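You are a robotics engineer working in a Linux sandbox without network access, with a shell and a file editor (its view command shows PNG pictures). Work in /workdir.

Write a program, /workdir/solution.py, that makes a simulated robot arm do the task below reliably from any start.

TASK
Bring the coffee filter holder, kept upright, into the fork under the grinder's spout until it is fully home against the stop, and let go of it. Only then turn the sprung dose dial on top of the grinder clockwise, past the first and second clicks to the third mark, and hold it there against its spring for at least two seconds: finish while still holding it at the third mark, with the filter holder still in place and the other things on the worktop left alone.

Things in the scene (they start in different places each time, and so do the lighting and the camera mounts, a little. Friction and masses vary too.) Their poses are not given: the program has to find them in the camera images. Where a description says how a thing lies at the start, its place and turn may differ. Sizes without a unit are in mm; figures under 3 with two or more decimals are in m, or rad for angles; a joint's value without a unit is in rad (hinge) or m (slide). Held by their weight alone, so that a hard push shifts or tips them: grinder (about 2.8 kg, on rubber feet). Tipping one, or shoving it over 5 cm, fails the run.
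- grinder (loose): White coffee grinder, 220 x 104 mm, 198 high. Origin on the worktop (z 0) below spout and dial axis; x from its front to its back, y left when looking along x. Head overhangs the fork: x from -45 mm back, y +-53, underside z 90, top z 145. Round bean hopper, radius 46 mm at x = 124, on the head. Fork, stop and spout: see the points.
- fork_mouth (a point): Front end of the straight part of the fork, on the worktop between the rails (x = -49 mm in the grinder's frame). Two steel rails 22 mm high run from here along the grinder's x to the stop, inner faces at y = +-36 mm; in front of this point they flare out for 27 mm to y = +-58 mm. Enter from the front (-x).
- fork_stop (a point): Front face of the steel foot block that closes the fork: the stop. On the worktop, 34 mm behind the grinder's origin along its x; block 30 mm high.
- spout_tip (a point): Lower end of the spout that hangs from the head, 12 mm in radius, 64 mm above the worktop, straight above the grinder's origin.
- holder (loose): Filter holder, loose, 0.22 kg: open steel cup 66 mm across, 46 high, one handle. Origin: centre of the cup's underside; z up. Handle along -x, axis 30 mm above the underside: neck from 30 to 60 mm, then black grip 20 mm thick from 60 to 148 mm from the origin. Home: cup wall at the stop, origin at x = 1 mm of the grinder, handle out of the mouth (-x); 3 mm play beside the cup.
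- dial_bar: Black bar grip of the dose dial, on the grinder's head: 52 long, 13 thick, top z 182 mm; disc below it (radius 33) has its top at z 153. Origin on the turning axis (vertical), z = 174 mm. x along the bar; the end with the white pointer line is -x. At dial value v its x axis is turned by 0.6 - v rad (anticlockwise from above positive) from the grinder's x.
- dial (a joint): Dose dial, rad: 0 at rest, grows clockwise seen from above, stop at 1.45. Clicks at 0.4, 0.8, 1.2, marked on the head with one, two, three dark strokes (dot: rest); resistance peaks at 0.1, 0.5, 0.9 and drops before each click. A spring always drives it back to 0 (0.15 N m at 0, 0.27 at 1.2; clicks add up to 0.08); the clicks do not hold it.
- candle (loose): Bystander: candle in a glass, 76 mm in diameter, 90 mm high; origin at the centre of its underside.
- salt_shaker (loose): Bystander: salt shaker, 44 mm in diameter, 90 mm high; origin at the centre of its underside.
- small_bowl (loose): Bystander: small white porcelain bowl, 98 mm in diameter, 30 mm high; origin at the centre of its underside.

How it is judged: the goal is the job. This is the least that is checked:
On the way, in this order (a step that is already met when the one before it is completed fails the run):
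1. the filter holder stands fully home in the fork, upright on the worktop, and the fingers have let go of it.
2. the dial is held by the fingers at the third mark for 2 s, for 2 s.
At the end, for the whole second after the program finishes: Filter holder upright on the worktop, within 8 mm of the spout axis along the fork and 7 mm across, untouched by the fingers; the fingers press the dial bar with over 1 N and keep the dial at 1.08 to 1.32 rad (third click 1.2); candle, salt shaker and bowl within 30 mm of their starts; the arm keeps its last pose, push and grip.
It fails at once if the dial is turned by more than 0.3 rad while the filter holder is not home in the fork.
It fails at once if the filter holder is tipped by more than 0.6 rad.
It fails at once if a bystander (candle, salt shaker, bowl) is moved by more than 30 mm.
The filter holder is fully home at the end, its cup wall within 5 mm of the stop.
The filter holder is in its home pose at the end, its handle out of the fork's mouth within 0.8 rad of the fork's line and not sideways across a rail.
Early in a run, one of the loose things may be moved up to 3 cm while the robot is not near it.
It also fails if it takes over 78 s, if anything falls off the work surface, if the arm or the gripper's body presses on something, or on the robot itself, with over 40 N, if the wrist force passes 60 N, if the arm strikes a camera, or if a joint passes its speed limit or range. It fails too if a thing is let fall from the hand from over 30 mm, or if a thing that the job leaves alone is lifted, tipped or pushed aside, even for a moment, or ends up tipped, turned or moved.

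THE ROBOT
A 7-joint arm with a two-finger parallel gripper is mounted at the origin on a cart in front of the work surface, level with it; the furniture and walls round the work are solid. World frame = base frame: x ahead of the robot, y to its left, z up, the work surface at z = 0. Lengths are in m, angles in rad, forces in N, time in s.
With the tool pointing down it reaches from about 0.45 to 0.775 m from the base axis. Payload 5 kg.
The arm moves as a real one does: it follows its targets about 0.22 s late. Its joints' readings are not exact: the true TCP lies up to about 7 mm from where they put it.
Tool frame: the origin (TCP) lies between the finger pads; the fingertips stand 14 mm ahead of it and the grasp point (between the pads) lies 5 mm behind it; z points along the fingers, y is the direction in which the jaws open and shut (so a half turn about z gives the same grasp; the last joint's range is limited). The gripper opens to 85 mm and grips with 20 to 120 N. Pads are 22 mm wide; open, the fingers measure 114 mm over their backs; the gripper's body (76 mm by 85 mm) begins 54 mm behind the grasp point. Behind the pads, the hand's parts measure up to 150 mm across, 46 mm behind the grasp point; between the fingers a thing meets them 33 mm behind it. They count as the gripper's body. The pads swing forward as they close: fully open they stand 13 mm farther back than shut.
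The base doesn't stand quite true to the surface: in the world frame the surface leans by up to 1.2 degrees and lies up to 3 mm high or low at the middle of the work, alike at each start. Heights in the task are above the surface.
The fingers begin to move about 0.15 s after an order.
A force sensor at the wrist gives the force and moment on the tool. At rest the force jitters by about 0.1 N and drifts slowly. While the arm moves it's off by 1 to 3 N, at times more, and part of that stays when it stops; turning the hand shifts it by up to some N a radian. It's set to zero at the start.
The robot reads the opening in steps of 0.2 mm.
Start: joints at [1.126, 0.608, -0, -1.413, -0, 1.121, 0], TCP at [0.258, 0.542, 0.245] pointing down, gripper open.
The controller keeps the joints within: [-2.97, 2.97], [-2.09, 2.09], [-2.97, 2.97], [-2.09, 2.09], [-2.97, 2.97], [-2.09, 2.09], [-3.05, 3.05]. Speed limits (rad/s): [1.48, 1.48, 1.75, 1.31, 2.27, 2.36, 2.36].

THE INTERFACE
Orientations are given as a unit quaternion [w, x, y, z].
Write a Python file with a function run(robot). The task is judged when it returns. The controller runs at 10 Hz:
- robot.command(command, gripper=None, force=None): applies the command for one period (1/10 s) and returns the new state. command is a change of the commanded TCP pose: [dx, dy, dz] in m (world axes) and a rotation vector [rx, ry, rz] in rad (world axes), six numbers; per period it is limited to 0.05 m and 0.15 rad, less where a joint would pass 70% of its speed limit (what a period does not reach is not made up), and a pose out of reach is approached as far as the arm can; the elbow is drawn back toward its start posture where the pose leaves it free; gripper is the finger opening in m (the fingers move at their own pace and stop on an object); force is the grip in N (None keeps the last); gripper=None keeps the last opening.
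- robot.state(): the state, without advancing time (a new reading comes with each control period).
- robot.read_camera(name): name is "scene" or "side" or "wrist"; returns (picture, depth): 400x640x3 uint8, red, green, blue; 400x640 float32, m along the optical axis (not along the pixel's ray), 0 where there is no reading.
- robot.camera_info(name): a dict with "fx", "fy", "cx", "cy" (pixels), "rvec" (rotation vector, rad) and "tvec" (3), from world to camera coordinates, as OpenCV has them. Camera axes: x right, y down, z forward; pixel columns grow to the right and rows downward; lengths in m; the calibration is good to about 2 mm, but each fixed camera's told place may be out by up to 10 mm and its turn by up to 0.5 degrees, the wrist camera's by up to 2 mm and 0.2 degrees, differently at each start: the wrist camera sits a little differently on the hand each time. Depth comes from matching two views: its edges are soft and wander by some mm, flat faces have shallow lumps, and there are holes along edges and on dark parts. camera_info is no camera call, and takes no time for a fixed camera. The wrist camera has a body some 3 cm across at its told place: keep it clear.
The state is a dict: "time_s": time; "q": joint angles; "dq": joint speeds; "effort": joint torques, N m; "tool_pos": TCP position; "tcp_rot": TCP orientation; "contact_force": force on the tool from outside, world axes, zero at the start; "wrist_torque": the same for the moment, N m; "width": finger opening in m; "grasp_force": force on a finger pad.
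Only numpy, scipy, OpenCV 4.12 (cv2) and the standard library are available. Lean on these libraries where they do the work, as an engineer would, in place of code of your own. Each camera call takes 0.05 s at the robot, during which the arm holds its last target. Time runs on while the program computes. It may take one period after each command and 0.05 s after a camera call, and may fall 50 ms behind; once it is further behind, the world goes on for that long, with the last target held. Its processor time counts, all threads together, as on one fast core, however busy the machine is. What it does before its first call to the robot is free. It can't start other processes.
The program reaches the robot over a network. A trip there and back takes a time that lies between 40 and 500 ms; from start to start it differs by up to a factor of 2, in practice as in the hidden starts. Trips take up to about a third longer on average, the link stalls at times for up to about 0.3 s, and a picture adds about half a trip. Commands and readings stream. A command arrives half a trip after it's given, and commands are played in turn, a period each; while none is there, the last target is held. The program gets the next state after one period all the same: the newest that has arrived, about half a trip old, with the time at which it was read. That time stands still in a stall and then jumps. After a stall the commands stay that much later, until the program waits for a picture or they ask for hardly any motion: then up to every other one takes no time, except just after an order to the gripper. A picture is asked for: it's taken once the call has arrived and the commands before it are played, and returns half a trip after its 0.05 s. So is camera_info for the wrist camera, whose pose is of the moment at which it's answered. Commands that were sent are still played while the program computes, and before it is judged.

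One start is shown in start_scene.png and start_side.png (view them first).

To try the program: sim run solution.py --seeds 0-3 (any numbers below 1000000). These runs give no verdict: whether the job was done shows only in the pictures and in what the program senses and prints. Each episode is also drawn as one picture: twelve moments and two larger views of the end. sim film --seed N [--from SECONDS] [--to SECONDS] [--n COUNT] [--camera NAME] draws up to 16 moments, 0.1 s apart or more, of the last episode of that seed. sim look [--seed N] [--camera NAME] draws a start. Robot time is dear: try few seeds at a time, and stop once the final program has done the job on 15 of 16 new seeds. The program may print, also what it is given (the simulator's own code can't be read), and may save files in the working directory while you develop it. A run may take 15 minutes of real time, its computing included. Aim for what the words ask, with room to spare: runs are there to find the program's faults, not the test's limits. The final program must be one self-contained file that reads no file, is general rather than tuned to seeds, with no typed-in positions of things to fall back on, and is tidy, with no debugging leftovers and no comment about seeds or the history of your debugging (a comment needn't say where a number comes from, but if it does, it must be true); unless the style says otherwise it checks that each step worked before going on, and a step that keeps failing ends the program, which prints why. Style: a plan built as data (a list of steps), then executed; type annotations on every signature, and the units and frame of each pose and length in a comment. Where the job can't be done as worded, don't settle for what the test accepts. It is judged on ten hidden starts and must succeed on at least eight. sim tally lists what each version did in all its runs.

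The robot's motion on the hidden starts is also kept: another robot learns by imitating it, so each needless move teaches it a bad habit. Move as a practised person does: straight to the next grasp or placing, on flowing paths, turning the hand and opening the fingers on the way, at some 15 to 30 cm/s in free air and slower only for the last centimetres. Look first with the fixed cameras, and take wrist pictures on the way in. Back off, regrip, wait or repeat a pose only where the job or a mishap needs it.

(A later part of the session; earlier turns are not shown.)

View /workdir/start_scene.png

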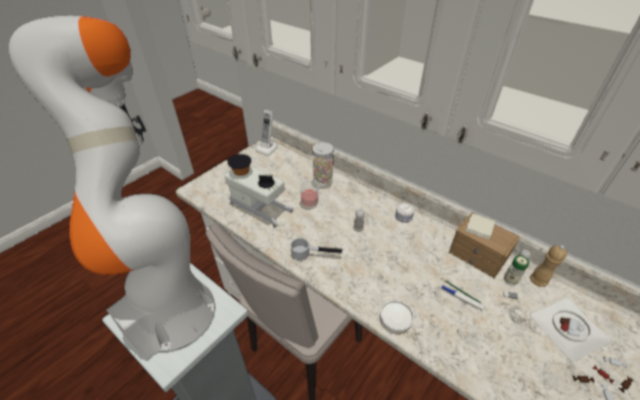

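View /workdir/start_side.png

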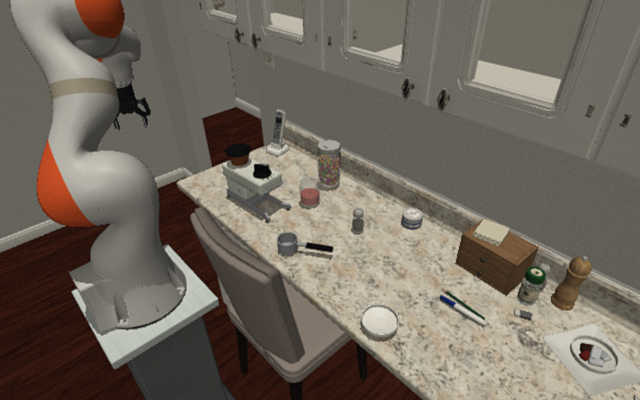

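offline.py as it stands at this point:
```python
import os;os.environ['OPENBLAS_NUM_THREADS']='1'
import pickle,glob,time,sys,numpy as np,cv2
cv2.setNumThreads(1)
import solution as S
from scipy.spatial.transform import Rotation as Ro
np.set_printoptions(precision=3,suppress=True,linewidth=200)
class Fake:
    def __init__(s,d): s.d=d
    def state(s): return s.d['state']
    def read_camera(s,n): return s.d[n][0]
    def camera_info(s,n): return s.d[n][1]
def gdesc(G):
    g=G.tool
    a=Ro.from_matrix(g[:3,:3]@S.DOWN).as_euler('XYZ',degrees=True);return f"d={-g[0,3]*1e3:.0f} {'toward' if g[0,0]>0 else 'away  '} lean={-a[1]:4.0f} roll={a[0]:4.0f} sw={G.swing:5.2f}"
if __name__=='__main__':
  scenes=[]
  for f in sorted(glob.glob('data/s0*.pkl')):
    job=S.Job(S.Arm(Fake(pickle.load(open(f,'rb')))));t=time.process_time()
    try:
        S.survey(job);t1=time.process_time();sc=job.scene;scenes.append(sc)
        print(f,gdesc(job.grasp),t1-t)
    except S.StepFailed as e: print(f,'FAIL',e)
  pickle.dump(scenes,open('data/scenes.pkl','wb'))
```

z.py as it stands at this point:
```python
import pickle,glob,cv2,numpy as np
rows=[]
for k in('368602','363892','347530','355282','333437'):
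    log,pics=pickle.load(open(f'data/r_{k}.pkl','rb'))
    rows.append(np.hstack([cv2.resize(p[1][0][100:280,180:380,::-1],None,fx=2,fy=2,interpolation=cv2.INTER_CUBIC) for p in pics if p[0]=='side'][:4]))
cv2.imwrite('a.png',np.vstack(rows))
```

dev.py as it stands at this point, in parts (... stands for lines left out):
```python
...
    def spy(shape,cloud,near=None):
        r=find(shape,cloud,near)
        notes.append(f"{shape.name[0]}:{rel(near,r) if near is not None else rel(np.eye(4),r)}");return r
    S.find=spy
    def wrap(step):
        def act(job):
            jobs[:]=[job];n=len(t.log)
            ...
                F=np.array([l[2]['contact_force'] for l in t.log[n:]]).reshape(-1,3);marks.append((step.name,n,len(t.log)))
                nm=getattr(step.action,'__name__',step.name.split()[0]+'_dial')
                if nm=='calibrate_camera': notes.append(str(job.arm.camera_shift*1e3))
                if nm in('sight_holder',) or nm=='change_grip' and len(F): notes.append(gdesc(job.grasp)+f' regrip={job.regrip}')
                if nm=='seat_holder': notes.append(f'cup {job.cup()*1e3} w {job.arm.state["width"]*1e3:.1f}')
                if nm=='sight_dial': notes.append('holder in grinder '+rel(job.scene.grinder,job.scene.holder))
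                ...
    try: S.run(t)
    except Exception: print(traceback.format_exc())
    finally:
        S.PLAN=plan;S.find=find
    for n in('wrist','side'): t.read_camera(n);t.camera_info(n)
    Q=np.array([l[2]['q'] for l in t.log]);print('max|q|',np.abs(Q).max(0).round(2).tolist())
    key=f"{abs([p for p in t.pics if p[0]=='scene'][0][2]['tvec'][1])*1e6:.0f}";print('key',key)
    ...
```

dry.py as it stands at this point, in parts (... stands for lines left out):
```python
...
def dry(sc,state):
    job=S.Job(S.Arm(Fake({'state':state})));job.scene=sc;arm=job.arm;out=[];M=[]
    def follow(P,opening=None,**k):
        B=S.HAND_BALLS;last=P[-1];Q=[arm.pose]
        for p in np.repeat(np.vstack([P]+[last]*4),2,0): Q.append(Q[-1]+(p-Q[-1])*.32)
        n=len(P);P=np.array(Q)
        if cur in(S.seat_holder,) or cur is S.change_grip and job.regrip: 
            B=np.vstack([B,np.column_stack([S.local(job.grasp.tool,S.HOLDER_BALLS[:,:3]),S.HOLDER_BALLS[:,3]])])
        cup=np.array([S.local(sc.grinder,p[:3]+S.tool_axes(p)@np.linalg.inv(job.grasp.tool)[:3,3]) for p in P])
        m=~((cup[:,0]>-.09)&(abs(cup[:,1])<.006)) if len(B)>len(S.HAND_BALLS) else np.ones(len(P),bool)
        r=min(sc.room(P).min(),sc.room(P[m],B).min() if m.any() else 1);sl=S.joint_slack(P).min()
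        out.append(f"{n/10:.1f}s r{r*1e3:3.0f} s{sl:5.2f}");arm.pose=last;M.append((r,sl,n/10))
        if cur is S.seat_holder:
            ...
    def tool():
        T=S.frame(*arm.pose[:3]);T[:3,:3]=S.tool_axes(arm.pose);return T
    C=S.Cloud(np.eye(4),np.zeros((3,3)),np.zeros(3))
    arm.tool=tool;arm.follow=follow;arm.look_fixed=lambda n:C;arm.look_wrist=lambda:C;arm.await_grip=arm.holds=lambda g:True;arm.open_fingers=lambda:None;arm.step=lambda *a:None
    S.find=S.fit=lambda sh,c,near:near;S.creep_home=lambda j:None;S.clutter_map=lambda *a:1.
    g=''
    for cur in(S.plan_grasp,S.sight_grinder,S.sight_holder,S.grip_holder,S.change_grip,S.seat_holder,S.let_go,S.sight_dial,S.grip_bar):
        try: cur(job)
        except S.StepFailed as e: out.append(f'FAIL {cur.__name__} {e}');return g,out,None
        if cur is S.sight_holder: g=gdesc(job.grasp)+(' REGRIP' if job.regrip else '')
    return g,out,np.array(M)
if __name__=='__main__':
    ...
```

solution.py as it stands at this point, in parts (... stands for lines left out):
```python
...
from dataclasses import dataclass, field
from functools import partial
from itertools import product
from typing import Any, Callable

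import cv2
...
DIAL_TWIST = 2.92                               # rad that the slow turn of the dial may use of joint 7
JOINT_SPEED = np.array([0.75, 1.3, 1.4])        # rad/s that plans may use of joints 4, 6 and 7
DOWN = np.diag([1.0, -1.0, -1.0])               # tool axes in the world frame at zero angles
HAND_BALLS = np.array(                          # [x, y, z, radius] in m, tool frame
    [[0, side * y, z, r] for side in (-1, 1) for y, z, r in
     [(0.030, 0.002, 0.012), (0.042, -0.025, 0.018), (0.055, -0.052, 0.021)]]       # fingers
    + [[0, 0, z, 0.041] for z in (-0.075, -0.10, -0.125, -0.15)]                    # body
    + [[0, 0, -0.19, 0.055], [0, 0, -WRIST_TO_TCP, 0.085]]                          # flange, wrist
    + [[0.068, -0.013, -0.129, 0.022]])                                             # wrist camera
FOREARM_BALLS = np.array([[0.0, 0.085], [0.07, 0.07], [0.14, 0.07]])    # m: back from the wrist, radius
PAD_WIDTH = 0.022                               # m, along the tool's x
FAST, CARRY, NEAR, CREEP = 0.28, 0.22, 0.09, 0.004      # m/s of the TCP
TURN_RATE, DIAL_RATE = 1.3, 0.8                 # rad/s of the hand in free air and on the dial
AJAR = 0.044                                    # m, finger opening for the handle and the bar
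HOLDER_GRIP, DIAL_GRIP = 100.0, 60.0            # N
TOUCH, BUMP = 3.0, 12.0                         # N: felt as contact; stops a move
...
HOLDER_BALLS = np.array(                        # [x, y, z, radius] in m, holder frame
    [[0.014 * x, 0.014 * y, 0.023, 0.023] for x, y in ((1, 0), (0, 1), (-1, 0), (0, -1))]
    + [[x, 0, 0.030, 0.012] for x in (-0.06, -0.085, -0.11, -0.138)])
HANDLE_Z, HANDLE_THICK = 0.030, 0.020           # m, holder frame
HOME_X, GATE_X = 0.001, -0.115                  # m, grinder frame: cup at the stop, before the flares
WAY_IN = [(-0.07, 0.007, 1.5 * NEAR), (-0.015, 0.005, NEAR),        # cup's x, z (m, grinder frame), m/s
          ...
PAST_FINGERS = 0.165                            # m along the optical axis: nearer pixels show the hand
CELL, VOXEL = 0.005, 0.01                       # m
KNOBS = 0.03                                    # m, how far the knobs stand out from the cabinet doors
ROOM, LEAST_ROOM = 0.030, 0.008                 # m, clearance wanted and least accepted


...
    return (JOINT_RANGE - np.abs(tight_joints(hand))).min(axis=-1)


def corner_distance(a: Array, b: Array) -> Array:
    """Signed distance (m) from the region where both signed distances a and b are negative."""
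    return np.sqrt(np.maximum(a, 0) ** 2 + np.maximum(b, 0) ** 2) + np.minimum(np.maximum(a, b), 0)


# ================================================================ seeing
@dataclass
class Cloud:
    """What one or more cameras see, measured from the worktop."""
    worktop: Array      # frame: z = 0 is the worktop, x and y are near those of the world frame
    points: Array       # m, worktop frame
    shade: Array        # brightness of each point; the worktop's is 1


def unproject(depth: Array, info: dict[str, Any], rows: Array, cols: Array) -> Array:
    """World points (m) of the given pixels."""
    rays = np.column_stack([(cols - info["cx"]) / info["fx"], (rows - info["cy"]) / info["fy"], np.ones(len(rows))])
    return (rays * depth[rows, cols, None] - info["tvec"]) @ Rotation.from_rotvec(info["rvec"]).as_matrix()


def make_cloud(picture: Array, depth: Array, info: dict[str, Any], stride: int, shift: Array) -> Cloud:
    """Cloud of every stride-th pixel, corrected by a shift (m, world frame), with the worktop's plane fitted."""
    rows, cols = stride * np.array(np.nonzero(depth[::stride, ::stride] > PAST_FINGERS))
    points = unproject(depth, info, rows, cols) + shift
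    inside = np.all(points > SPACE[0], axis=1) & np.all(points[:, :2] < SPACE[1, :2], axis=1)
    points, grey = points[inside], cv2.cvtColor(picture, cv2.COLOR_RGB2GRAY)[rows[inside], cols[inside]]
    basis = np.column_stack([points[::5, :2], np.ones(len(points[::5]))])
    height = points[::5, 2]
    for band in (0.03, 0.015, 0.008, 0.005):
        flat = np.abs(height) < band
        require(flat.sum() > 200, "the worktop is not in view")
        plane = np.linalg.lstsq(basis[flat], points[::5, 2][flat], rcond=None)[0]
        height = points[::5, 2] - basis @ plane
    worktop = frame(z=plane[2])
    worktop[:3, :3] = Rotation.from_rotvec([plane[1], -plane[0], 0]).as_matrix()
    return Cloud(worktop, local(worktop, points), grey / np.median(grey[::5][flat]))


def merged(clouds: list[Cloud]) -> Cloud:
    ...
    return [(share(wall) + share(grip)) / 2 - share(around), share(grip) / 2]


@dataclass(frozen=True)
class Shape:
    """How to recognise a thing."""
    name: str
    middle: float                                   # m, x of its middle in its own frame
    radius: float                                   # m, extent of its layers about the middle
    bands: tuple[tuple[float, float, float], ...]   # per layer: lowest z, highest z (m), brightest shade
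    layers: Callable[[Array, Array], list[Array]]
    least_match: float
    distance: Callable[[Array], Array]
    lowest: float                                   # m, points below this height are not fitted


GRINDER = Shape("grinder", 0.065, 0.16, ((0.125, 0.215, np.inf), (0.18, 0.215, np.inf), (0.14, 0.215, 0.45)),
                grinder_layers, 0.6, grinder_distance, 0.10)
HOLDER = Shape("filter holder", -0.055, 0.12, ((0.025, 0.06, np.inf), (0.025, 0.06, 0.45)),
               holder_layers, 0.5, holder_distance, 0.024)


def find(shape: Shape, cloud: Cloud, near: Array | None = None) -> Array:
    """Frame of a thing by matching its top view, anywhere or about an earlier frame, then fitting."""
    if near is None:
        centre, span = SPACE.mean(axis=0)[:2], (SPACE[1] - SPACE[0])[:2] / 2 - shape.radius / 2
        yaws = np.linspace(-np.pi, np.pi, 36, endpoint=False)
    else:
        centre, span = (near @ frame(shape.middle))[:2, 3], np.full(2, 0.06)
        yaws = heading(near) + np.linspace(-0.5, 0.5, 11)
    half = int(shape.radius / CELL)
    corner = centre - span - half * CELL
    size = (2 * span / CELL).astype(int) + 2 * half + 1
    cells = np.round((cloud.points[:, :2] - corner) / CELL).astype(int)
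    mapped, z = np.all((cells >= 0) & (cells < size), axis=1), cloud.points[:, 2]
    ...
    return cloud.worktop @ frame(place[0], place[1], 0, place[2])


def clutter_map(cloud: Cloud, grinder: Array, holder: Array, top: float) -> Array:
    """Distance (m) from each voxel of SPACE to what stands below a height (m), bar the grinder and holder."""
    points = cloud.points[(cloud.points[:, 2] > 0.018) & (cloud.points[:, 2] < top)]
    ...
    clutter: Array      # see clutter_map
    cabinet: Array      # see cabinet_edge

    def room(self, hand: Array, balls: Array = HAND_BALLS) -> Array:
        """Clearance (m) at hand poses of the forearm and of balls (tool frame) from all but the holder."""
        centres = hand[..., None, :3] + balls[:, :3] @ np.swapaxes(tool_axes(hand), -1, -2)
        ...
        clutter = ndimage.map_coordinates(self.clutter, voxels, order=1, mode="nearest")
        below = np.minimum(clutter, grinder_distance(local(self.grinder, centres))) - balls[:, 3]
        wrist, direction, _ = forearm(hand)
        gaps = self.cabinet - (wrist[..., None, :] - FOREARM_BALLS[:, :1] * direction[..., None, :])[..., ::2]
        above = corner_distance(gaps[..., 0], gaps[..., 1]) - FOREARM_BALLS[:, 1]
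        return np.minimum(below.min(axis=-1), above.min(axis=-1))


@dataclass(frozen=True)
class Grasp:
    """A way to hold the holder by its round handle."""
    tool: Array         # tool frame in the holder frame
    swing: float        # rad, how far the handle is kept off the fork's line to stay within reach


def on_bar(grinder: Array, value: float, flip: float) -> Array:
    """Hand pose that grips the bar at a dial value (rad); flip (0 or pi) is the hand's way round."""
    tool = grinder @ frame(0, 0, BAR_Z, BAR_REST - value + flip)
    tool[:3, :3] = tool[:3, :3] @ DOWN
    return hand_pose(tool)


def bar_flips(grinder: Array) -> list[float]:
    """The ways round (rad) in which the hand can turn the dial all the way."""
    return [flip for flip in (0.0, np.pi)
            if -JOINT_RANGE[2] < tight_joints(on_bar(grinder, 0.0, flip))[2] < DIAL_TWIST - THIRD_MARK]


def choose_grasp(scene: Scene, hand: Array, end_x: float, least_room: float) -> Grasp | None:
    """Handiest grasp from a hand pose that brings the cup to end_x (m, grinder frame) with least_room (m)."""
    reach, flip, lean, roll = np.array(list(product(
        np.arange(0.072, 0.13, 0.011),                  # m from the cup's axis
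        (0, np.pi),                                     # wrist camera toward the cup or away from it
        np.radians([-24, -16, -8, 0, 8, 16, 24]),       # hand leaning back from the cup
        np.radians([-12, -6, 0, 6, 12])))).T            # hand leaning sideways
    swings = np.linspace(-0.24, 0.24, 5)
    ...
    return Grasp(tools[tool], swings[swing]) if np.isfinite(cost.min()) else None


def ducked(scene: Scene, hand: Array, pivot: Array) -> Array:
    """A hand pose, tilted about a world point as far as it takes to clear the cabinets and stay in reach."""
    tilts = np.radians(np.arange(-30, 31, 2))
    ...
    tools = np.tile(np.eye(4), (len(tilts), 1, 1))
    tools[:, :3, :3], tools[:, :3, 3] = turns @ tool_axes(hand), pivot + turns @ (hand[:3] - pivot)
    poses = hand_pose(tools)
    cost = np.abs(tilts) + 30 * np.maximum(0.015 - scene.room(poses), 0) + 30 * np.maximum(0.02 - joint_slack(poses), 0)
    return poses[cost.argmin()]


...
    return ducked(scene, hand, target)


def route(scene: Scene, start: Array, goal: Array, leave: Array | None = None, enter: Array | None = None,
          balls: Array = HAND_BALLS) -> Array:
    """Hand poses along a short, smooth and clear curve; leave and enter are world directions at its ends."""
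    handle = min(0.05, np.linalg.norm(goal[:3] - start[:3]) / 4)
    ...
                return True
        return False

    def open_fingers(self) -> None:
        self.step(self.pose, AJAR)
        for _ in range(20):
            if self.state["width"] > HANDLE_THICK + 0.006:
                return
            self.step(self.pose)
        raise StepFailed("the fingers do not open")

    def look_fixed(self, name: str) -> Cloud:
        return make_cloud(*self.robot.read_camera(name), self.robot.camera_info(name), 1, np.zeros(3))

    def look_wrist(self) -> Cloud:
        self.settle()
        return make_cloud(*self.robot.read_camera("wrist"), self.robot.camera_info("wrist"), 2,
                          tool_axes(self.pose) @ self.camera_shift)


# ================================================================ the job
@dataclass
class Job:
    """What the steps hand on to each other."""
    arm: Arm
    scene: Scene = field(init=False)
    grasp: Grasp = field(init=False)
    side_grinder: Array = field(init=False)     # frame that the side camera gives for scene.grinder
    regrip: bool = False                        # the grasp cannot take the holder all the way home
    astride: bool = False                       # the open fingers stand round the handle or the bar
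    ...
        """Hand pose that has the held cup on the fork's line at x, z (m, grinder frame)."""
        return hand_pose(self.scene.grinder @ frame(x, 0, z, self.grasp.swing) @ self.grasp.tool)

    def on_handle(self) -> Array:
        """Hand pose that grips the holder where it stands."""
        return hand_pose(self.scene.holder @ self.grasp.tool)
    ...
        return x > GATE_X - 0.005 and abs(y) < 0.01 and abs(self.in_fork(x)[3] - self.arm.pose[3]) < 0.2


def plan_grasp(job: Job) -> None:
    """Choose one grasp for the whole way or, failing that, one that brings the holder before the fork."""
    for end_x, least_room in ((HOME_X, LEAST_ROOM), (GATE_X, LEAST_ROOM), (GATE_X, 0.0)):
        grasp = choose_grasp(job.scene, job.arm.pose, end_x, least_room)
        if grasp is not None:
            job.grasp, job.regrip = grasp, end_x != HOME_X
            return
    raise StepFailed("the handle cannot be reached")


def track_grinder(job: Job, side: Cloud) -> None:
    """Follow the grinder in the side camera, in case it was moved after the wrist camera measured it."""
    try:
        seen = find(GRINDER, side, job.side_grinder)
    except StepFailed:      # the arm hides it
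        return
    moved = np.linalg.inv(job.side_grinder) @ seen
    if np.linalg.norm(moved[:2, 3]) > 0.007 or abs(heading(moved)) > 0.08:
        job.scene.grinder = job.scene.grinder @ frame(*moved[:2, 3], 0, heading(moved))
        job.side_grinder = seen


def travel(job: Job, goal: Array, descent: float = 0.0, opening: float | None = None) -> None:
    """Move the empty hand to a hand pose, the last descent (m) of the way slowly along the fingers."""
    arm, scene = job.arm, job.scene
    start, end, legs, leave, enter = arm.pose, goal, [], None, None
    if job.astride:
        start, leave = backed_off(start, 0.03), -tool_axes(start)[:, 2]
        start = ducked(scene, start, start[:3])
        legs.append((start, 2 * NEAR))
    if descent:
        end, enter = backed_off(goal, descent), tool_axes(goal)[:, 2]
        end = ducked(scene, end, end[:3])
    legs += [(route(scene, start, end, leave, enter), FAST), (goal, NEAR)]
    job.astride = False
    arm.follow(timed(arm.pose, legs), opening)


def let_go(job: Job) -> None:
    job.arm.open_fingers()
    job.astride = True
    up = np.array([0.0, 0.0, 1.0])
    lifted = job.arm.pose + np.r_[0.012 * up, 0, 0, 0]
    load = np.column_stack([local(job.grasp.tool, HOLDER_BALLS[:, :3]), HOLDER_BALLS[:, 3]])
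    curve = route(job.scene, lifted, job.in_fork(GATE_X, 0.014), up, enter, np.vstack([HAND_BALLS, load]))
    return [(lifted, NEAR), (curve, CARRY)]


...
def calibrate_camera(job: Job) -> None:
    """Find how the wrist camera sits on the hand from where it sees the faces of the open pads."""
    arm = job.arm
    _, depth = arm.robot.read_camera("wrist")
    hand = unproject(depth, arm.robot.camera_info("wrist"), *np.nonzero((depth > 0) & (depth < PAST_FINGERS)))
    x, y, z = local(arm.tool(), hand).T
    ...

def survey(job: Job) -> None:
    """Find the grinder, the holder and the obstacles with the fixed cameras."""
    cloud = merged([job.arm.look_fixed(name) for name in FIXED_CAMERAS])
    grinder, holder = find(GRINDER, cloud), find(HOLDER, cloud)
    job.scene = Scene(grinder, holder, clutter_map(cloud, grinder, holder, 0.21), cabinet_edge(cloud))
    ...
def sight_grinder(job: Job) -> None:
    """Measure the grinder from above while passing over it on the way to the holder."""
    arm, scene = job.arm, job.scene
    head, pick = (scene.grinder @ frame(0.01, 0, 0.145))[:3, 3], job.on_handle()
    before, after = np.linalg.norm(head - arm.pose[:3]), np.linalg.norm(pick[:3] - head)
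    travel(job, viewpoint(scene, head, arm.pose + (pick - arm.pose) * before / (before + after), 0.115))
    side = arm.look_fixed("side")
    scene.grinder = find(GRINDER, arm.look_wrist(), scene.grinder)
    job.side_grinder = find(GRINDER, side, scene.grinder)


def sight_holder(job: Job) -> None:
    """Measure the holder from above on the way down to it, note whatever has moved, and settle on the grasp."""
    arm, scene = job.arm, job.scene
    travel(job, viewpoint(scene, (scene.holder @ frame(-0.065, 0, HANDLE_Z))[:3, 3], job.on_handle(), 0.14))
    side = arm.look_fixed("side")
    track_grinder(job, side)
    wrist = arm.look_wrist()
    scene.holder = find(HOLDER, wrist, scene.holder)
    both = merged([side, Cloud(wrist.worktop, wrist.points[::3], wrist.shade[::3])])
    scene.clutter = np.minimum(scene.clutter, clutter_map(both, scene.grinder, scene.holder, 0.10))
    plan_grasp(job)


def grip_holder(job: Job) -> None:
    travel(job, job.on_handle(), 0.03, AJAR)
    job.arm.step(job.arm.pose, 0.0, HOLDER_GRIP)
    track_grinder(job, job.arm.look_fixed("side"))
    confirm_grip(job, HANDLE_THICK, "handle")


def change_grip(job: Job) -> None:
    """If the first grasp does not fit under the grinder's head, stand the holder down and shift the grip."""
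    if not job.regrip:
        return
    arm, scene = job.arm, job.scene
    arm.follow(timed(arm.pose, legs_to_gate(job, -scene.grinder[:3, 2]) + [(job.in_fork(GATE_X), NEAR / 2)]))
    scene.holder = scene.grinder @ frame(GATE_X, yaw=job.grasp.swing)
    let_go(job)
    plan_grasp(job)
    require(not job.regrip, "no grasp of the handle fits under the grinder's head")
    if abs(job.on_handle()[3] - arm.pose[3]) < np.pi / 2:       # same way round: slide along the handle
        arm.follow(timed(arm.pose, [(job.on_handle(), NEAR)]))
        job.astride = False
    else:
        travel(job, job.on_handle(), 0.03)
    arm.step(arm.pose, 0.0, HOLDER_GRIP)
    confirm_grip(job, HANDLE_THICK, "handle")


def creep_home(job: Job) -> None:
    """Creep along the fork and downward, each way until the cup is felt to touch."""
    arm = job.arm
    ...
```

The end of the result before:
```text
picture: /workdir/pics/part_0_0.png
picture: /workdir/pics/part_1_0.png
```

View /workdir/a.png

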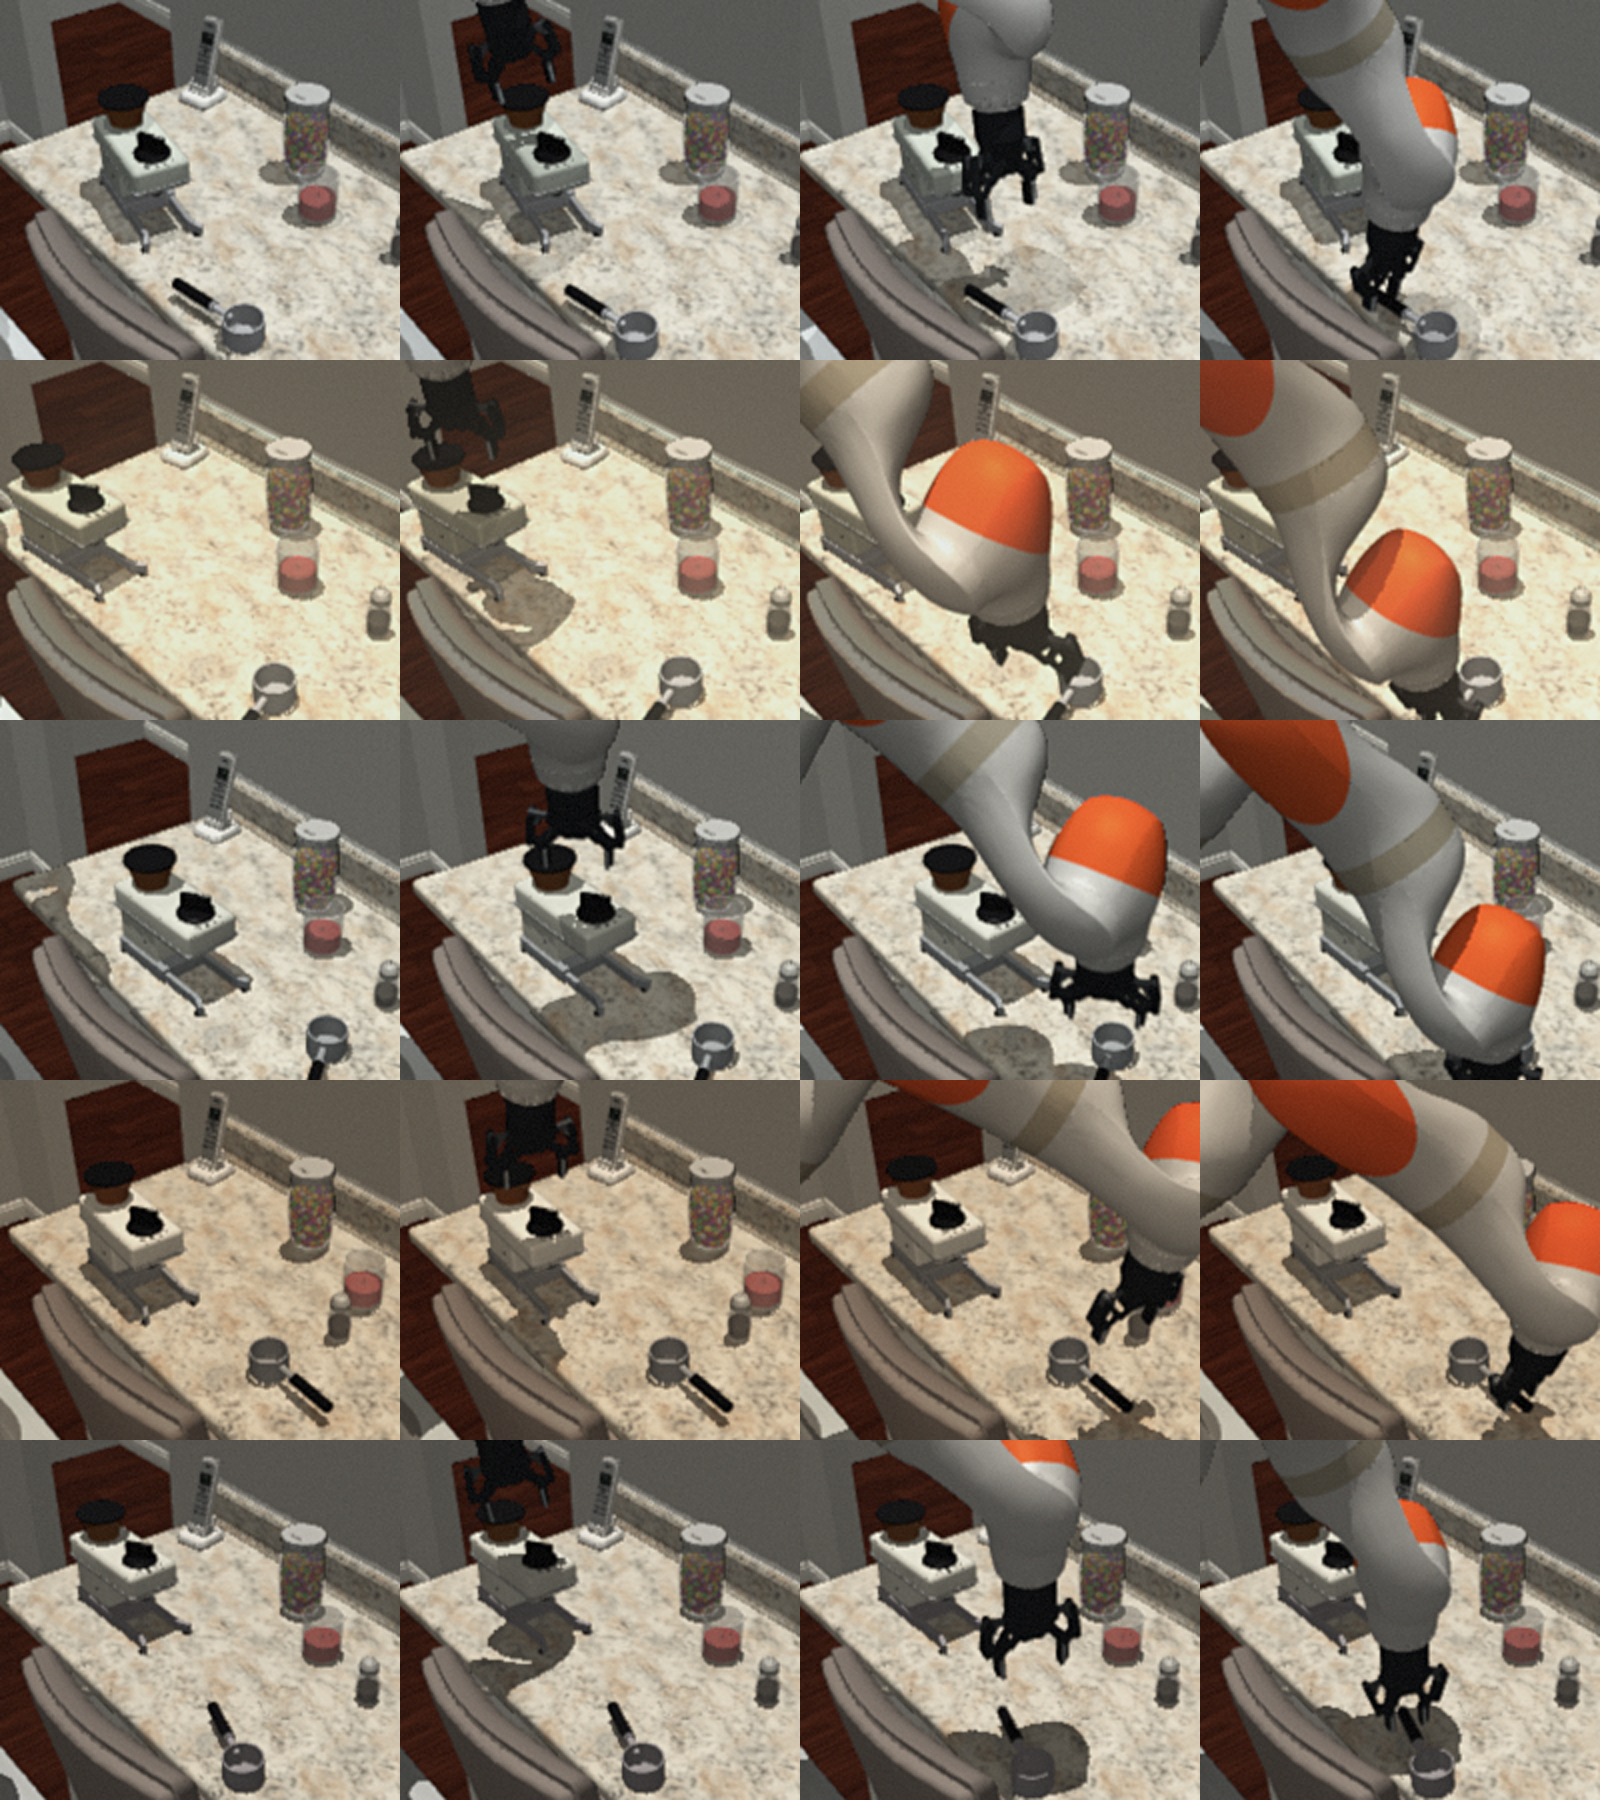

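View /workdir/pics/part_0_0.png

View /workdir/pics/part_1_0.png

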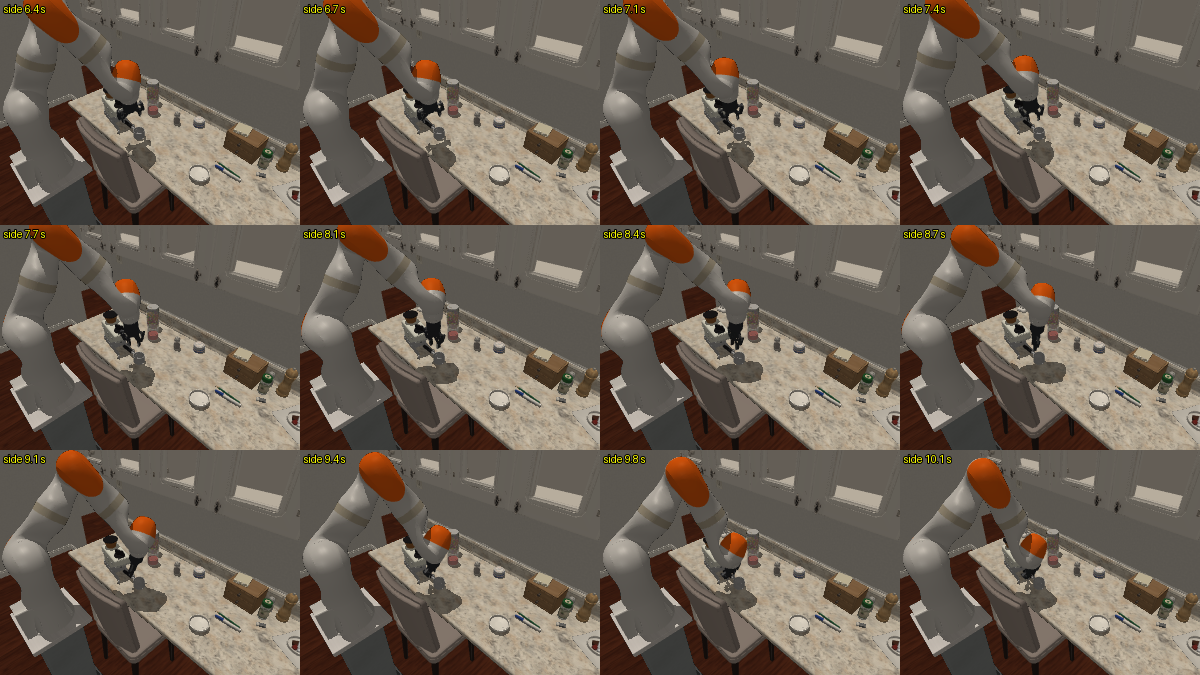

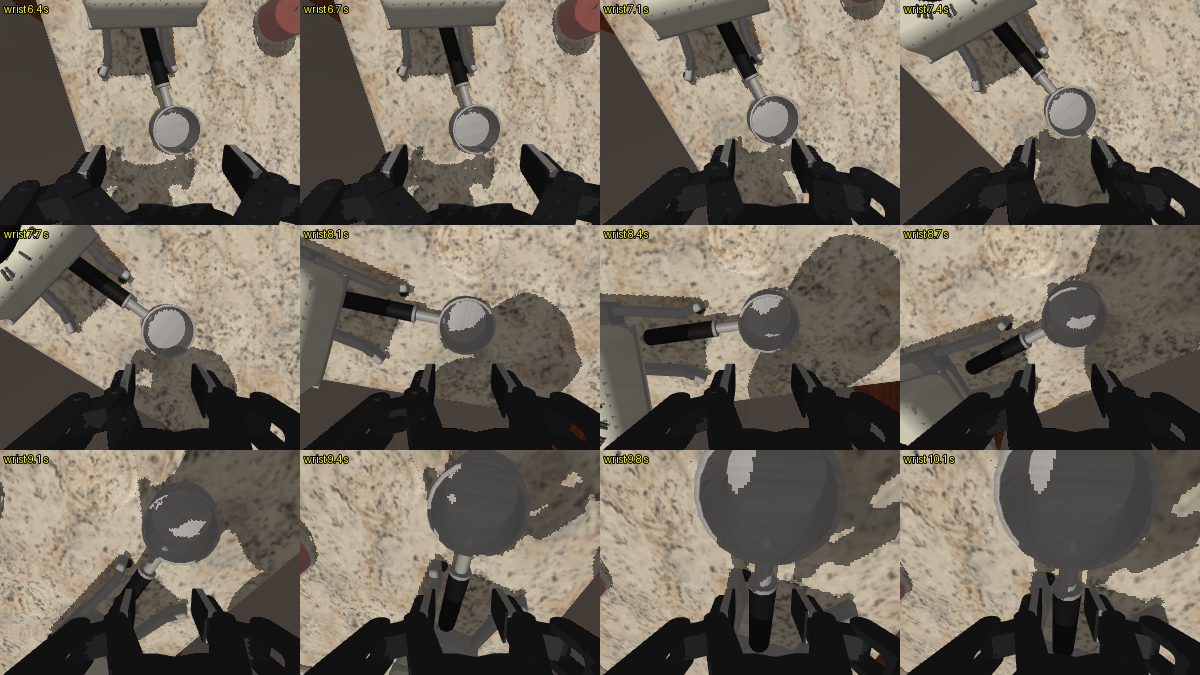

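```bash
cd /workdir; python3 - <<'E'
s=open('solution.py').read()
def rep(a,b):
    global s
    assert s.count(a)>=1,a
    s=s.replace(a,b)
def between(a,b,new):
    global s
    i=s.index(a);j=s.index(b,i) if b else len(s);s=s[:i]+new+s[j:]
between("HAND_BALLS = np","FOREARM_BALLS",'''FINGER_BALLS = np.array([                       # [x, y from the pad's face, z, radius] in m, tool frame
    [-0.006, 0.004, 0.006, 0.007], [0.006, 0.004, 0.006, 0.007], [0, 0.008, -0.008, 0.012], [0, 0.016, -0.028, 0.018]])
BODY_BALLS = np.array(                          # [x, y, z, radius] in m, tool frame
    [[0, y, -0.052, 0.021] for y in (-0.055, 0.055)]                    # knuckles
    + [[0, 0, z, 0.041] for z in (-0.075, -0.105, -0.135)]              # gripper
    + [[0, 0, -0.18, 0.055], [0, 0, -WRIST_TO_TCP, 0.085]]              # flange, wrist
    + [[0.068, -0.013, -0.129, 0.022]])                                 # wrist camera
''')
rep("AJAR = 0.044                                    # m, finger opening for the handle and the bar","AJAR, WIDE = 0.044, 0.085                       # m, finger openings: for the handle or bar, for the cup")
rep("HANDLE_Z, HANDLE_THICK = 0.030, 0.020           # m, holder frame","HANDLE_Z = 0.030                                # m, holder frame\nHANDLE_THICK, CUP_THICK = 0.020, 0.066          # m")
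rep("ROOM, LEAST_ROOM = 0.030, 0.008 ","ROOM, LEAST_ROOM = 0.030, 0.010 ")
rep("def corner_distance",'''def hand_balls(opening: float) -> Array:
    """Balls ([x, y, z, radius] in m, tool frame) that cover the hand at a finger opening (m)."""
    finger = FINGER_BALLS + [0, opening / 2, 0, 0]
    return np.vstack([finger, finger * [1, -1, 1, 1], BODY_BALLS])


def corner_distance''')
# views
between("def unproject","    inside = np.all",'''@dataclass
class View:
    """One camera's pictures and its calibration."""
    picture: Array
    depth: Array        # m along the optical axis
    info: dict[str, Any]

    def unproject(self, rows: Array, cols: Array) -> Array:
        """World points (m) of pixels."""
        info = self.info
        rays = np.column_stack([(cols - info["cx"]) / info["fx"], (rows - info["cy"]) / info["fy"], np.ones(len(rows))])
        return (rays * self.depth[rows, cols, None] - info["tvec"]) @ Rotation.from_rotvec(info["rvec"]).as_matrix()

    def sample(self, image: Array, points: Array) -> Array:
        """Values of an image of this view where a 2-D array of world points (m) appears."""
        info = self.info
        x, y, z = np.moveaxis(points @ Rotation.from_rotvec(info["rvec"]).as_matrix().T + info["tvec"], -1, 0)
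        return cv2.remap(image, np.float32(info["fx"] * x / z + info["cx"]), np.float32(info["fy"] * y / z + info["cy"]),
                         cv2.INTER_LINEAR)

    def detail(self) -> Array:
        """Fine contrast of the picture, which shadows change little."""
        log = np.log(cv2.cvtColor(self.picture, cv2.COLOR_RGB2GRAY).astype(np.float32) + 30)
        return cv2.GaussianBlur(log, (0, 0), 0.8) - cv2.GaussianBlur(log, (0, 0), 2.0)


def make_cloud(view: View, stride: int = 1) -> Cloud:
    """Cloud of every stride-th pixel, with the worktop's plane fitted."""
    rows, cols = stride * np.array(np.nonzero(view.depth[::stride, ::stride] > PAST_FINGERS))
    points = view.unproject(rows, cols)
''')
rep("cv2.cvtColor(picture,","cv2.cvtColor(view.picture,")
rep("def clutter_map",'''def grinder_shift(before: View, after: View, grinder: Array) -> Array | None:
    """How far (m, world frame) the grinder slid between two views of a fixed camera; None if it is hidden."""
    cloud = make_cloud(before)
    points = cloud.points[cloud.points[:, 2] > 0.012] @ cloud.worktop[:3, :3].T + cloud.worktop[:3, 3]
    points = points[np.linalg.norm(points - grinder[:3, 3], axis=1) < 0.3]
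    points = points[grinder_distance(local(grinder, points)) < 0.02]
    pattern, ranges = (before.sample(image, points[None]) for image in (before.detail(), before.depth))
    detail = after.detail()
    nearest = cv2.erode(np.where(after.depth > 0, after.depth, np.float32(9)), np.ones((7, 7)))
    shift = np.zeros(3)
    for pitch, count in ((0.004, 9), (0.001, 3)):
        steps = pitch * np.arange(-count, count + 1)
        shifts = shift + np.array(list(product(steps, steps, [0.0])))
        moved = points + shifts[:, None]
        visible = after.sample(nearest, moved) > ranges - 0.10      # the arm is not in front
        old, new = pattern * visible, after.sample(detail, moved) * visible
        match = (old * new).sum(1) / np.sqrt((old * old).sum(1) * (new * new).sum(1) + 1e-9)
        match[visible.sum(1) < 200] = 0
        shift = shifts[match.argmax()]
    return shift if match.max() > 0.6 else None


def clutter_map''')
rep("def room(self, hand: Array, balls: Array = HAND_BALLS)","def room(self, hand: Array, balls: Array)")
between("@dataclass(frozen=True)\nclass Grasp","def on_bar",'''@dataclass(frozen=True)
class Part:
    """A part of the holder that can be gripped, and the ways to do it."""
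    name: str
    thickness: float            # m
    opening: float              # m, of the fingers on the way to it
    end_x: float                # m, grinder frame: how far in the cup can be brought with this grip
    reaches: Sequence[float]    # m from the cup's axis along the handle
    turns: Sequence[float]      # degrees about the vertical; at 0 the wrist camera is on the cup's side
    leans: Sequence[float]      # degrees that the hand leans back from the cup
    rolls: Sequence[float]      # degrees that it leans sideways


HANDLE = Part("handle", HANDLE_THICK, AJAR, HOME_X, (0.094, 0.105, 0.116, 0.127), (0, 180),
              (-8, 0, 8, 16, 24), (-12, -6, 0, 6, 12))
CUP = Part("cup", CUP_THICK, WIDE, GATE_X, (0.0,), (0, 180, 40, -40, 140, -140), (-24, -16, -8, 0, 8, 16, 24), (0,))


@dataclass(frozen=True)
class Grasp:
    """A way to hold the holder."""
    part: Part
    tool: Array         # tool frame in the holder frame
    swing: float        # rad, how far the handle is kept off the fork's line to stay within reach


''')
between("def choose_grasp","def ducked",'''def choose_grasp(scene: Scene, hand: Array, part: Part) -> Grasp | None:
    """Handiest grasp of a part, coming from a hand pose, that is clear and in reach all the way."""
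    options = np.array(list(product(part.reaches, part.turns, part.leans, part.rolls)))
    reach, (turn, lean, roll) = options[:, 0], np.radians(options[:, 1:]).T
    swings = np.linspace(-0.24, 0.24, 5)
    tools = np.tile(np.eye(4), (len(options), 1, 1))
    tilts = np.column_stack([turn, -lean * np.sign(np.cos(turn)), roll])
    tools[:, :3, :3] = Rotation.from_euler("ZXY", tilts[:, [0, 2, 1]]).as_matrix() @ DOWN
    tools[:, 0, 3], tools[:, 2, 3] = -reach, HANDLE_Z
    pick = hand_pose(scene.holder @ tools)
    way_in = np.array([[hand_pose(scene.grinder @ frame(x, yaw=swing) @ tools) for swing in swings]
                       for x in np.linspace(GATE_X, part.end_x, 3)])
    balls = hand_balls(part.opening)
    slack = np.minimum(joint_slack(pick), joint_slack(way_in).min(axis=0))
    room = np.minimum(scene.room(np.array([pick, backed_off(pick, 0.04)]), balls).min(axis=0),
                      scene.room(way_in, balls).min(axis=0))
    yaw = way_in[-1, ..., 3]
    turning = (np.abs(pick[:, 3] - hand[3]) + np.abs(yaw - pick[:, 3])
               + np.min([np.abs(on_bar(scene.grinder, 0.0, flip)[3] - yaw) for flip in bar_flips(scene.grinder)], 0))
    cost = (10 * reach + 1.5 * np.abs(lean) + 2.5 * np.abs(roll) + np.abs(np.sin(turn)) + 2.5 * np.abs(swings[:, None])
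            + 0.3 * turning + 60 * np.maximum(0.025 - room, 0) + 8 * np.maximum(0.05 - slack, 0))
    cost[(room < LEAST_ROOM) | (slack < 0)] = np.inf
    swing, tool = np.unravel_index(cost.argmin(), cost.shape)
    return Grasp(part, tools[tool], swings[swing]) if np.isfinite(cost.min()) else None


''')
rep("from typing import Any, Callable","from typing import Any, Callable, Sequence")
rep("""    tilts = np.column_stack([turn, -lean * np.sign(np.cos(turn)), roll])
    tools[:, :3, :3] = Rotation.from_euler("ZXY", tilts[:, [0, 2, 1]]).as_matrix() @ DOWN
""","""    angles = np.column_stack([turn, roll, -lean * np.sign(np.cos(turn))])
    tools[:, :3, :3] = Rotation.from_euler("ZXY", angles).as_matrix() @ DOWN
""")
rep("""    cost = np.abs(tilts) + 30 * np.maximum(0.015 - scene.room(poses), 0) + 30 * np.maximum(0.02 - joint_slack(poses), 0)
    return poses[cost.argmin()]""","""    lack = np.maximum(0.015 - scene.room(poses, BODY_BALLS), 0) + np.maximum(0.02 - joint_slack(poses), 0)
    return poses[np.argmin(np.abs(tilts) + 30 * lack)]""")
rep("""def route(scene: Scene, start: Array, goal: Array, leave: Array | None = None, enter: Array | None = None,
          balls: Array = HAND_BALLS) -> Array:""","""def route(scene: Scene, start: Array, goal: Array, balls: Array, leave: Array | None, enter: Array | None) -> Array:""")
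between("    def open_fingers","# ================================================================ the job",'''    def open_fingers(self) -> None:
        """Open the fingers until they stand clear of what they held."""
        held = self.state["width"]
        self.step(self.pose, AJAR if held < AJAR - 0.01 else WIDE)
        for _ in range(20):
            if self.state["width"] > min(held + 0.009, WIDE - 0.002):
                return
            self.step(self.pose)
        raise StepFailed("the fingers do not open")

    def look(self, name: str) -> View:
        return View(*self.robot.read_camera(name), self.robot.camera_info(name))

    def look_wrist(self) -> Cloud:
        """Cloud from the wrist camera, taken once the hand is at rest."""
        self.settle()
        view = self.look("wrist")
        shift = Rotation.from_rotvec(view.info["rvec"]).apply(tool_axes(self.pose) @ self.camera_shift)
        view.info = {**view.info, "tvec": view.info["tvec"] - shift}
        return make_cloud(view, 2)


''')
between("    side_grinder:","    astride","    sighted: tuple[Array, View] = field(init=False)     # the grinder's frame, and the side view at that time\n")
rep("def on_handle(self)","def on_holder(self)");rep("on_handle()","on_holder()")
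between("def plan_grasp","def let_go",'''def plan_grasp(job: Job) -> None:
    """Choose a grasp of the handle or, if none serves all the way, one of the cup."""
    grasp = choose_grasp(job.scene, job.arm.pose, HANDLE) or choose_grasp(job.scene, job.arm.pose, CUP)
    require(grasp is not None, "there is no room to grip the filter holder")
    job.grasp = grasp


def track_grinder(job: Job, side: View) -> None:
    """Follow the grinder in the side camera, in case it was moved after the wrist camera measured it."""
    grinder, before = job.sighted
    shift = grinder_shift(before, side, grinder)
    if shift is not None and np.linalg.norm(shift) > 0.003:
        job.scene.grinder = frame(*shift) @ grinder


def travel(job: Job, goal: Array, descent: float = 0.0, opening: float | None = None) -> None:
    """Move the empty hand to a pose, the last descent (m) slowly along the fingers, setting their opening (m)."""
    arm, scene = job.arm, job.scene
    start, end, legs, leave, enter = arm.pose, goal, [], None, None
    if job.astride:
        start, leave = backed_off(start, 0.03), -tool_axes(start)[:, 2]
        start = ducked(scene, start, start[:3])
        legs.append((start, 2 * NEAR))
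    if descent:
        end, enter = backed_off(goal, descent), tool_axes(goal)[:, 2]
        end = ducked(scene, end, end[:3])
    balls = hand_balls(opening or max(arm.state["width"], AJAR))
    legs += [(route(scene, start, end, balls, leave, enter), FAST), (goal, NEAR)]
    job.astride = False
    arm.follow(timed(arm.pose, legs), opening)


''')
rep("""    curve = route(job.scene, lifted, job.in_fork(GATE_X, 0.014), up, enter, np.vstack([HAND_BALLS, load]))
    return [(lifted, NEAR), (curve, CARRY)]""","""    balls = np.vstack([hand_balls(job.grasp.part.thickness), load])
    return [(lifted, NEAR), (route(job.scene, lifted, job.in_fork(GATE_X, 0.014), balls, up, enter), CARRY)]""")
between('    _, depth = arm.robot','    pads =','''    view = arm.look("wrist")
    x, y, z = local(arm.tool(), view.unproject(*np.nonzero((view.depth > 0) & (view.depth < PAST_FINGERS)))).T
''')
rep("job.arm.look_fixed(name)","make_cloud(job.arm.look(name))")
rep("    job.side_grinder = find(GRINDER, side, scene.grinder)\n","    job.sighted = scene.grinder, side\n")
rep("look_fixed(","look(")
rep("merged([side, ","merged([make_cloud(side), ")
rep("""    travel(job, viewpoint(scene, (scene.holder @ frame(-0.065, 0, HANDLE_Z))[:3, 3], job.on_holder(), 0.14))
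""","""    target = (scene.holder @ frame(-0.065 if job.grasp.part is HANDLE else -0.035, 0, HANDLE_Z))[:3, 3]
    travel(job, viewpoint(scene, target, job.on_holder(), 0.14))
""")
between("def grip_holder","def creep_home",'''def grip_holder(job: Job) -> None:
    arm, part = job.arm, job.grasp.part
    travel(job, job.on_holder(), 0.035, part.opening)
    arm.step(arm.pose, 0.0, HOLDER_GRIP)
    track_grinder(job, arm.look("side"))
    confirm_grip(job, part.thickness, part.name)


def change_grip(job: Job) -> None:
    """If the holder is held by its cup, stand it before the fork, handle out, and take it by the handle."""
    if job.grasp.part is HANDLE:
        return
    arm, scene = job.arm, job.scene
    arm.follow(timed(arm.pose, legs_to_gate(job, -scene.grinder[:3, 2]) + [(job.in_fork(GATE_X, 0.001), NEAR / 2)]))
    arm.settle()
    scene.holder = scene.grinder @ frame(GATE_X, yaw=job.grasp.swing)
    let_go(job)
    plan_grasp(job)
    require(job.grasp.part is HANDLE, "there is no room to grip the handle")
    travel(job, job.on_holder(), 0.03)
    arm.step(arm.pose, 0.0, HOLDER_GRIP)
    confirm_grip(job, HANDLE_THICK, HANDLE.name)


''')
open('solution.py','w').write(s)

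s=open('dev.py').read()
s=s.replace("+f' regrip={job.regrip}'","+' '+job.grasp.part.name").replace("    S.find=spy\n","""    S.find=spy;gs=S.grinder_shift
    def spy2(*a):
        r=gs(*a);notes.append(f'shift {None if r is None else r*1e3}');return r
    S.grinder_shift=spy2
""").replace("S.find=find\n    for","S.find=find;S.grinder_shift=gs\n    for")
open('dev.py','w').write(s)
s=open('dry.py').read()
s=s.replace("job.regrip","(job.grasp.part is S.CUP)").replace("len(S.HAND_BALLS)","len(B0)").replace("B=S.HAND_BALLS","B=B0=S.hand_balls(job.grasp.part.opening if cur in(S.grip_holder,S.change_grip) else S.AJAR)").replace("sc.room(P).min()","sc.room(P,B0).min()").replace("arm.look_fixed=lambda n:C","arm.look=lambda n:C;S.make_cloud=lambda v:C;S.grinder_shift=lambda *a:None;arm.settle=lambda:None").replace("        if cur is S.sight_holder","        if cur is S.grip_holder: arm.state=dict(arm.state,width=job.grasp.part.opening)\n        if cur is S.sight_holder")
open('dry.py','w').write(s)
E
cat > z.py <<'E'
from offline import *
import inspect
src=inspect.getsource(S.grinder_shift).replace("return shift if match.max() > 0.6 else None","return (shift*1e3).round(),round(float(match.max()),2),int(visible[match.argmax()].sum()),len(points)");exec(src,S.__dict__)
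for f in sorted(glob.glob('data/r_*.pkl')):
    log,pics=pickle.load(open(f,'rb'));V=[S.View(*p[1],p[2]) for p in pics if p[0]=='side']
    g=S.find(S.GRINDER,S.make_cloud(V[1]));t=time.process_time()
    print(f,[S.grinder_shift(V[1],v,g) for v in [V[0]]+V[2:]],(time.process_time()-t)/4)
E
python3 z.py | sed 's/array//g'; python3 offline.py | awk '{$1="";print}' | sort | head -50; python3 dry.py 400
```

```text
data/r_333437.pkl [(([0., 1., 0.]), 0.87, 1786, 1812), (([0., 1., 0.]), 0.87, 1780, 1812), (([ 0., -1.,  0.]), 0.85, 1398, 1812), (([2., 1., 0.]), 0.64, 1706, 1812)] 0.074354575
data/r_340576.pkl [(([29., -1.,  0.]), 0.83, 1642, 1655), (([ 0., -1.,  0.]), 0.84, 1624, 1655), (([ 0., -1.,  0.]), 0.84, 1500, 1655), (([ 0., -1.,  0.]), 0.65, 1407, 1655)] 0.06175493499999998
data/r_347530.pkl [(([0., 0., 0.]), 0.95, 2366, 2384), (([0., 0., 0.]), 0.95, 2202, 2384), (([ 0., -2.,  0.]), 0.94, 831, 2384), (([1., 0., 0.]), 0.77, 2225, 2384)] 0.07989747749999998
data/r_355282.pkl [(([0., 0., 0.]), 0.96, 1871, 1922), (([15., 16.,  0.]), 0.94, 1917, 1922), (([15., 16.,  0.]), 0.94, 1898, 1922), (([16., 17.,  0.]), 0.68, 1836, 1922)] 0.0658813775
data/r_363892.pkl [(([0., 0., 0.]), 0.92, 2056, 2080), (([0., 1., 0.]), 0.95, 865, 2080), (([ 0., -1.,  0.]), 0.96, 891, 2080), (([1., 1., 0.]), 0.7, 1955, 2080)] 0.06455761000000004
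data/r_368602.pkl [(([0., 0., 0.]), 0.95, 1904, 1934), (([0., 0., 0.]), 0.91, 1544, 1934), (([0., 0., 0.]), 0.91, 1230, 1934), (([ 0., -1.,  0.]), 0.67, 1684, 1934)] 0.06324413000000007
 d=0 away lean= -0 roll= -0 sw= 0.00 0.24713739999999995
 d=105 away lean= 8 roll= -0 sw= 0.00 0.24292619999999987
 d=105 toward lean= 24 roll= -0 sw= 0.00 0.23895273000000028
 d=116 away lean= -0 roll= -0 sw= 0.00 0.23991599000000008
 d=116 away lean= -0 roll= -0 sw= 0.00 0.24466043999999965
 d=116 away lean= -0 roll= -0 sw= 0.00 0.24663377000000009
 d=116 away lean= -0 roll= -0 sw= 0.00 0.2477703499999997
 d=116 away lean= -0 roll= -0 sw= 0.00 0.24805114000000028
 d=116 away lean= -0 roll= -0 sw= 0.00 0.24954432000000004
 d=116 away lean= -0 roll= -0 sw= 0.00 0.25077266
 d=116 away lean= -0 roll= -0 sw= 0.00 0.2514527700000002
 d=116 away lean= -0 roll= -0 sw= 0.00 0.25148716999999987
 d=116 away lean= -0 roll= -0 sw= 0.00 0.2530446600000005
 d=116 away lean= -0 roll= -0 sw= 0.12 0.23841621999999996
 d=116 away lean= -0 roll= -0 sw= 0.12 0.24080557999999996
 d=116 away lean= -0 roll= -0 sw= 0.12 0.24303329000000007
 d=116 away lean= -0 roll= -0 sw= 0.12 0.2533128900000001
 d=116 away lean= -0 roll= -6 sw= 0.00 0.24660442999999965
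 d=116 away lean= -0 roll= 6 sw= 0.00 0.24263667999999994
 d=116 away lean= -0 roll= 6 sw= 0.00 0.24270160000000018
 d=116 away lean= -0 roll= 6 sw= 0.00 0.25421368000000033
 d=116 away lean= -0 roll= 6 sw= 0.00 0.2595379600000003
 d=116 away lean= -8 roll= -0 sw= 0.00 0.2467764499999996
 d=116 away lean= 8 roll= -0 sw= 0.12 0.24328439000000035
 d=116 toward lean= 16 roll= -0 sw= 0.00 0.24418763999999982
 d=116 toward lean= 16 roll= -0 sw= 0.00 0.24513391999999978
 d=116 toward lean= 16 roll= -0 sw= 0.00 0.24705629999999967
 d=116 toward lean= 16 roll= -0 sw= 0.00 0.2509288700000001
 d=116 toward lean= 16 roll= 6 sw= 0.00 0.23564024999999944
 d=116 toward lean= 16 roll= 6 sw= 0.00 0.2483713699999992
 d=127 away lean= -0 roll= -0 sw= 0.24 0.2424435599999999
 d=127 away lean= -8 roll= -0 sw= 0.00 0.25139933999999986
 d=127 away lean= 16 roll= -12 sw= 0.24 0.25400812000000084
 d=127 toward lean= 8 roll= 12 sw= 0.00 0.24902457
 d=94 toward lean= 16 roll= -0 sw= 0.00 0.24427853900000018
 d=94 toward lean= 16 roll= -0 sw= 0.00 0.25684148899999926
112 g[0.423 0.187] 1.30 h[ 0.412 -0.284] -0.76 d=0 toward lean=  12 roll=  10 sw= 0.00 REGRIP 1.8s r 56 s 0.03 | 2.0s r 62 s 0.01 | 1.2s r 64 s 0.02 | 2.7s r 13 s 0.01 | 4.4s r 26 s 0.00 | 1.6s r 21 s 0.00 rail 2.6 | 1.2s r 17 s 0.10 | 1.0s r  7 s 0.13
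rail [2.42  2.502 2.518 2.592] regrips 13 flagged 1 T [ 9.5 10.9 12.5 15.9]
```

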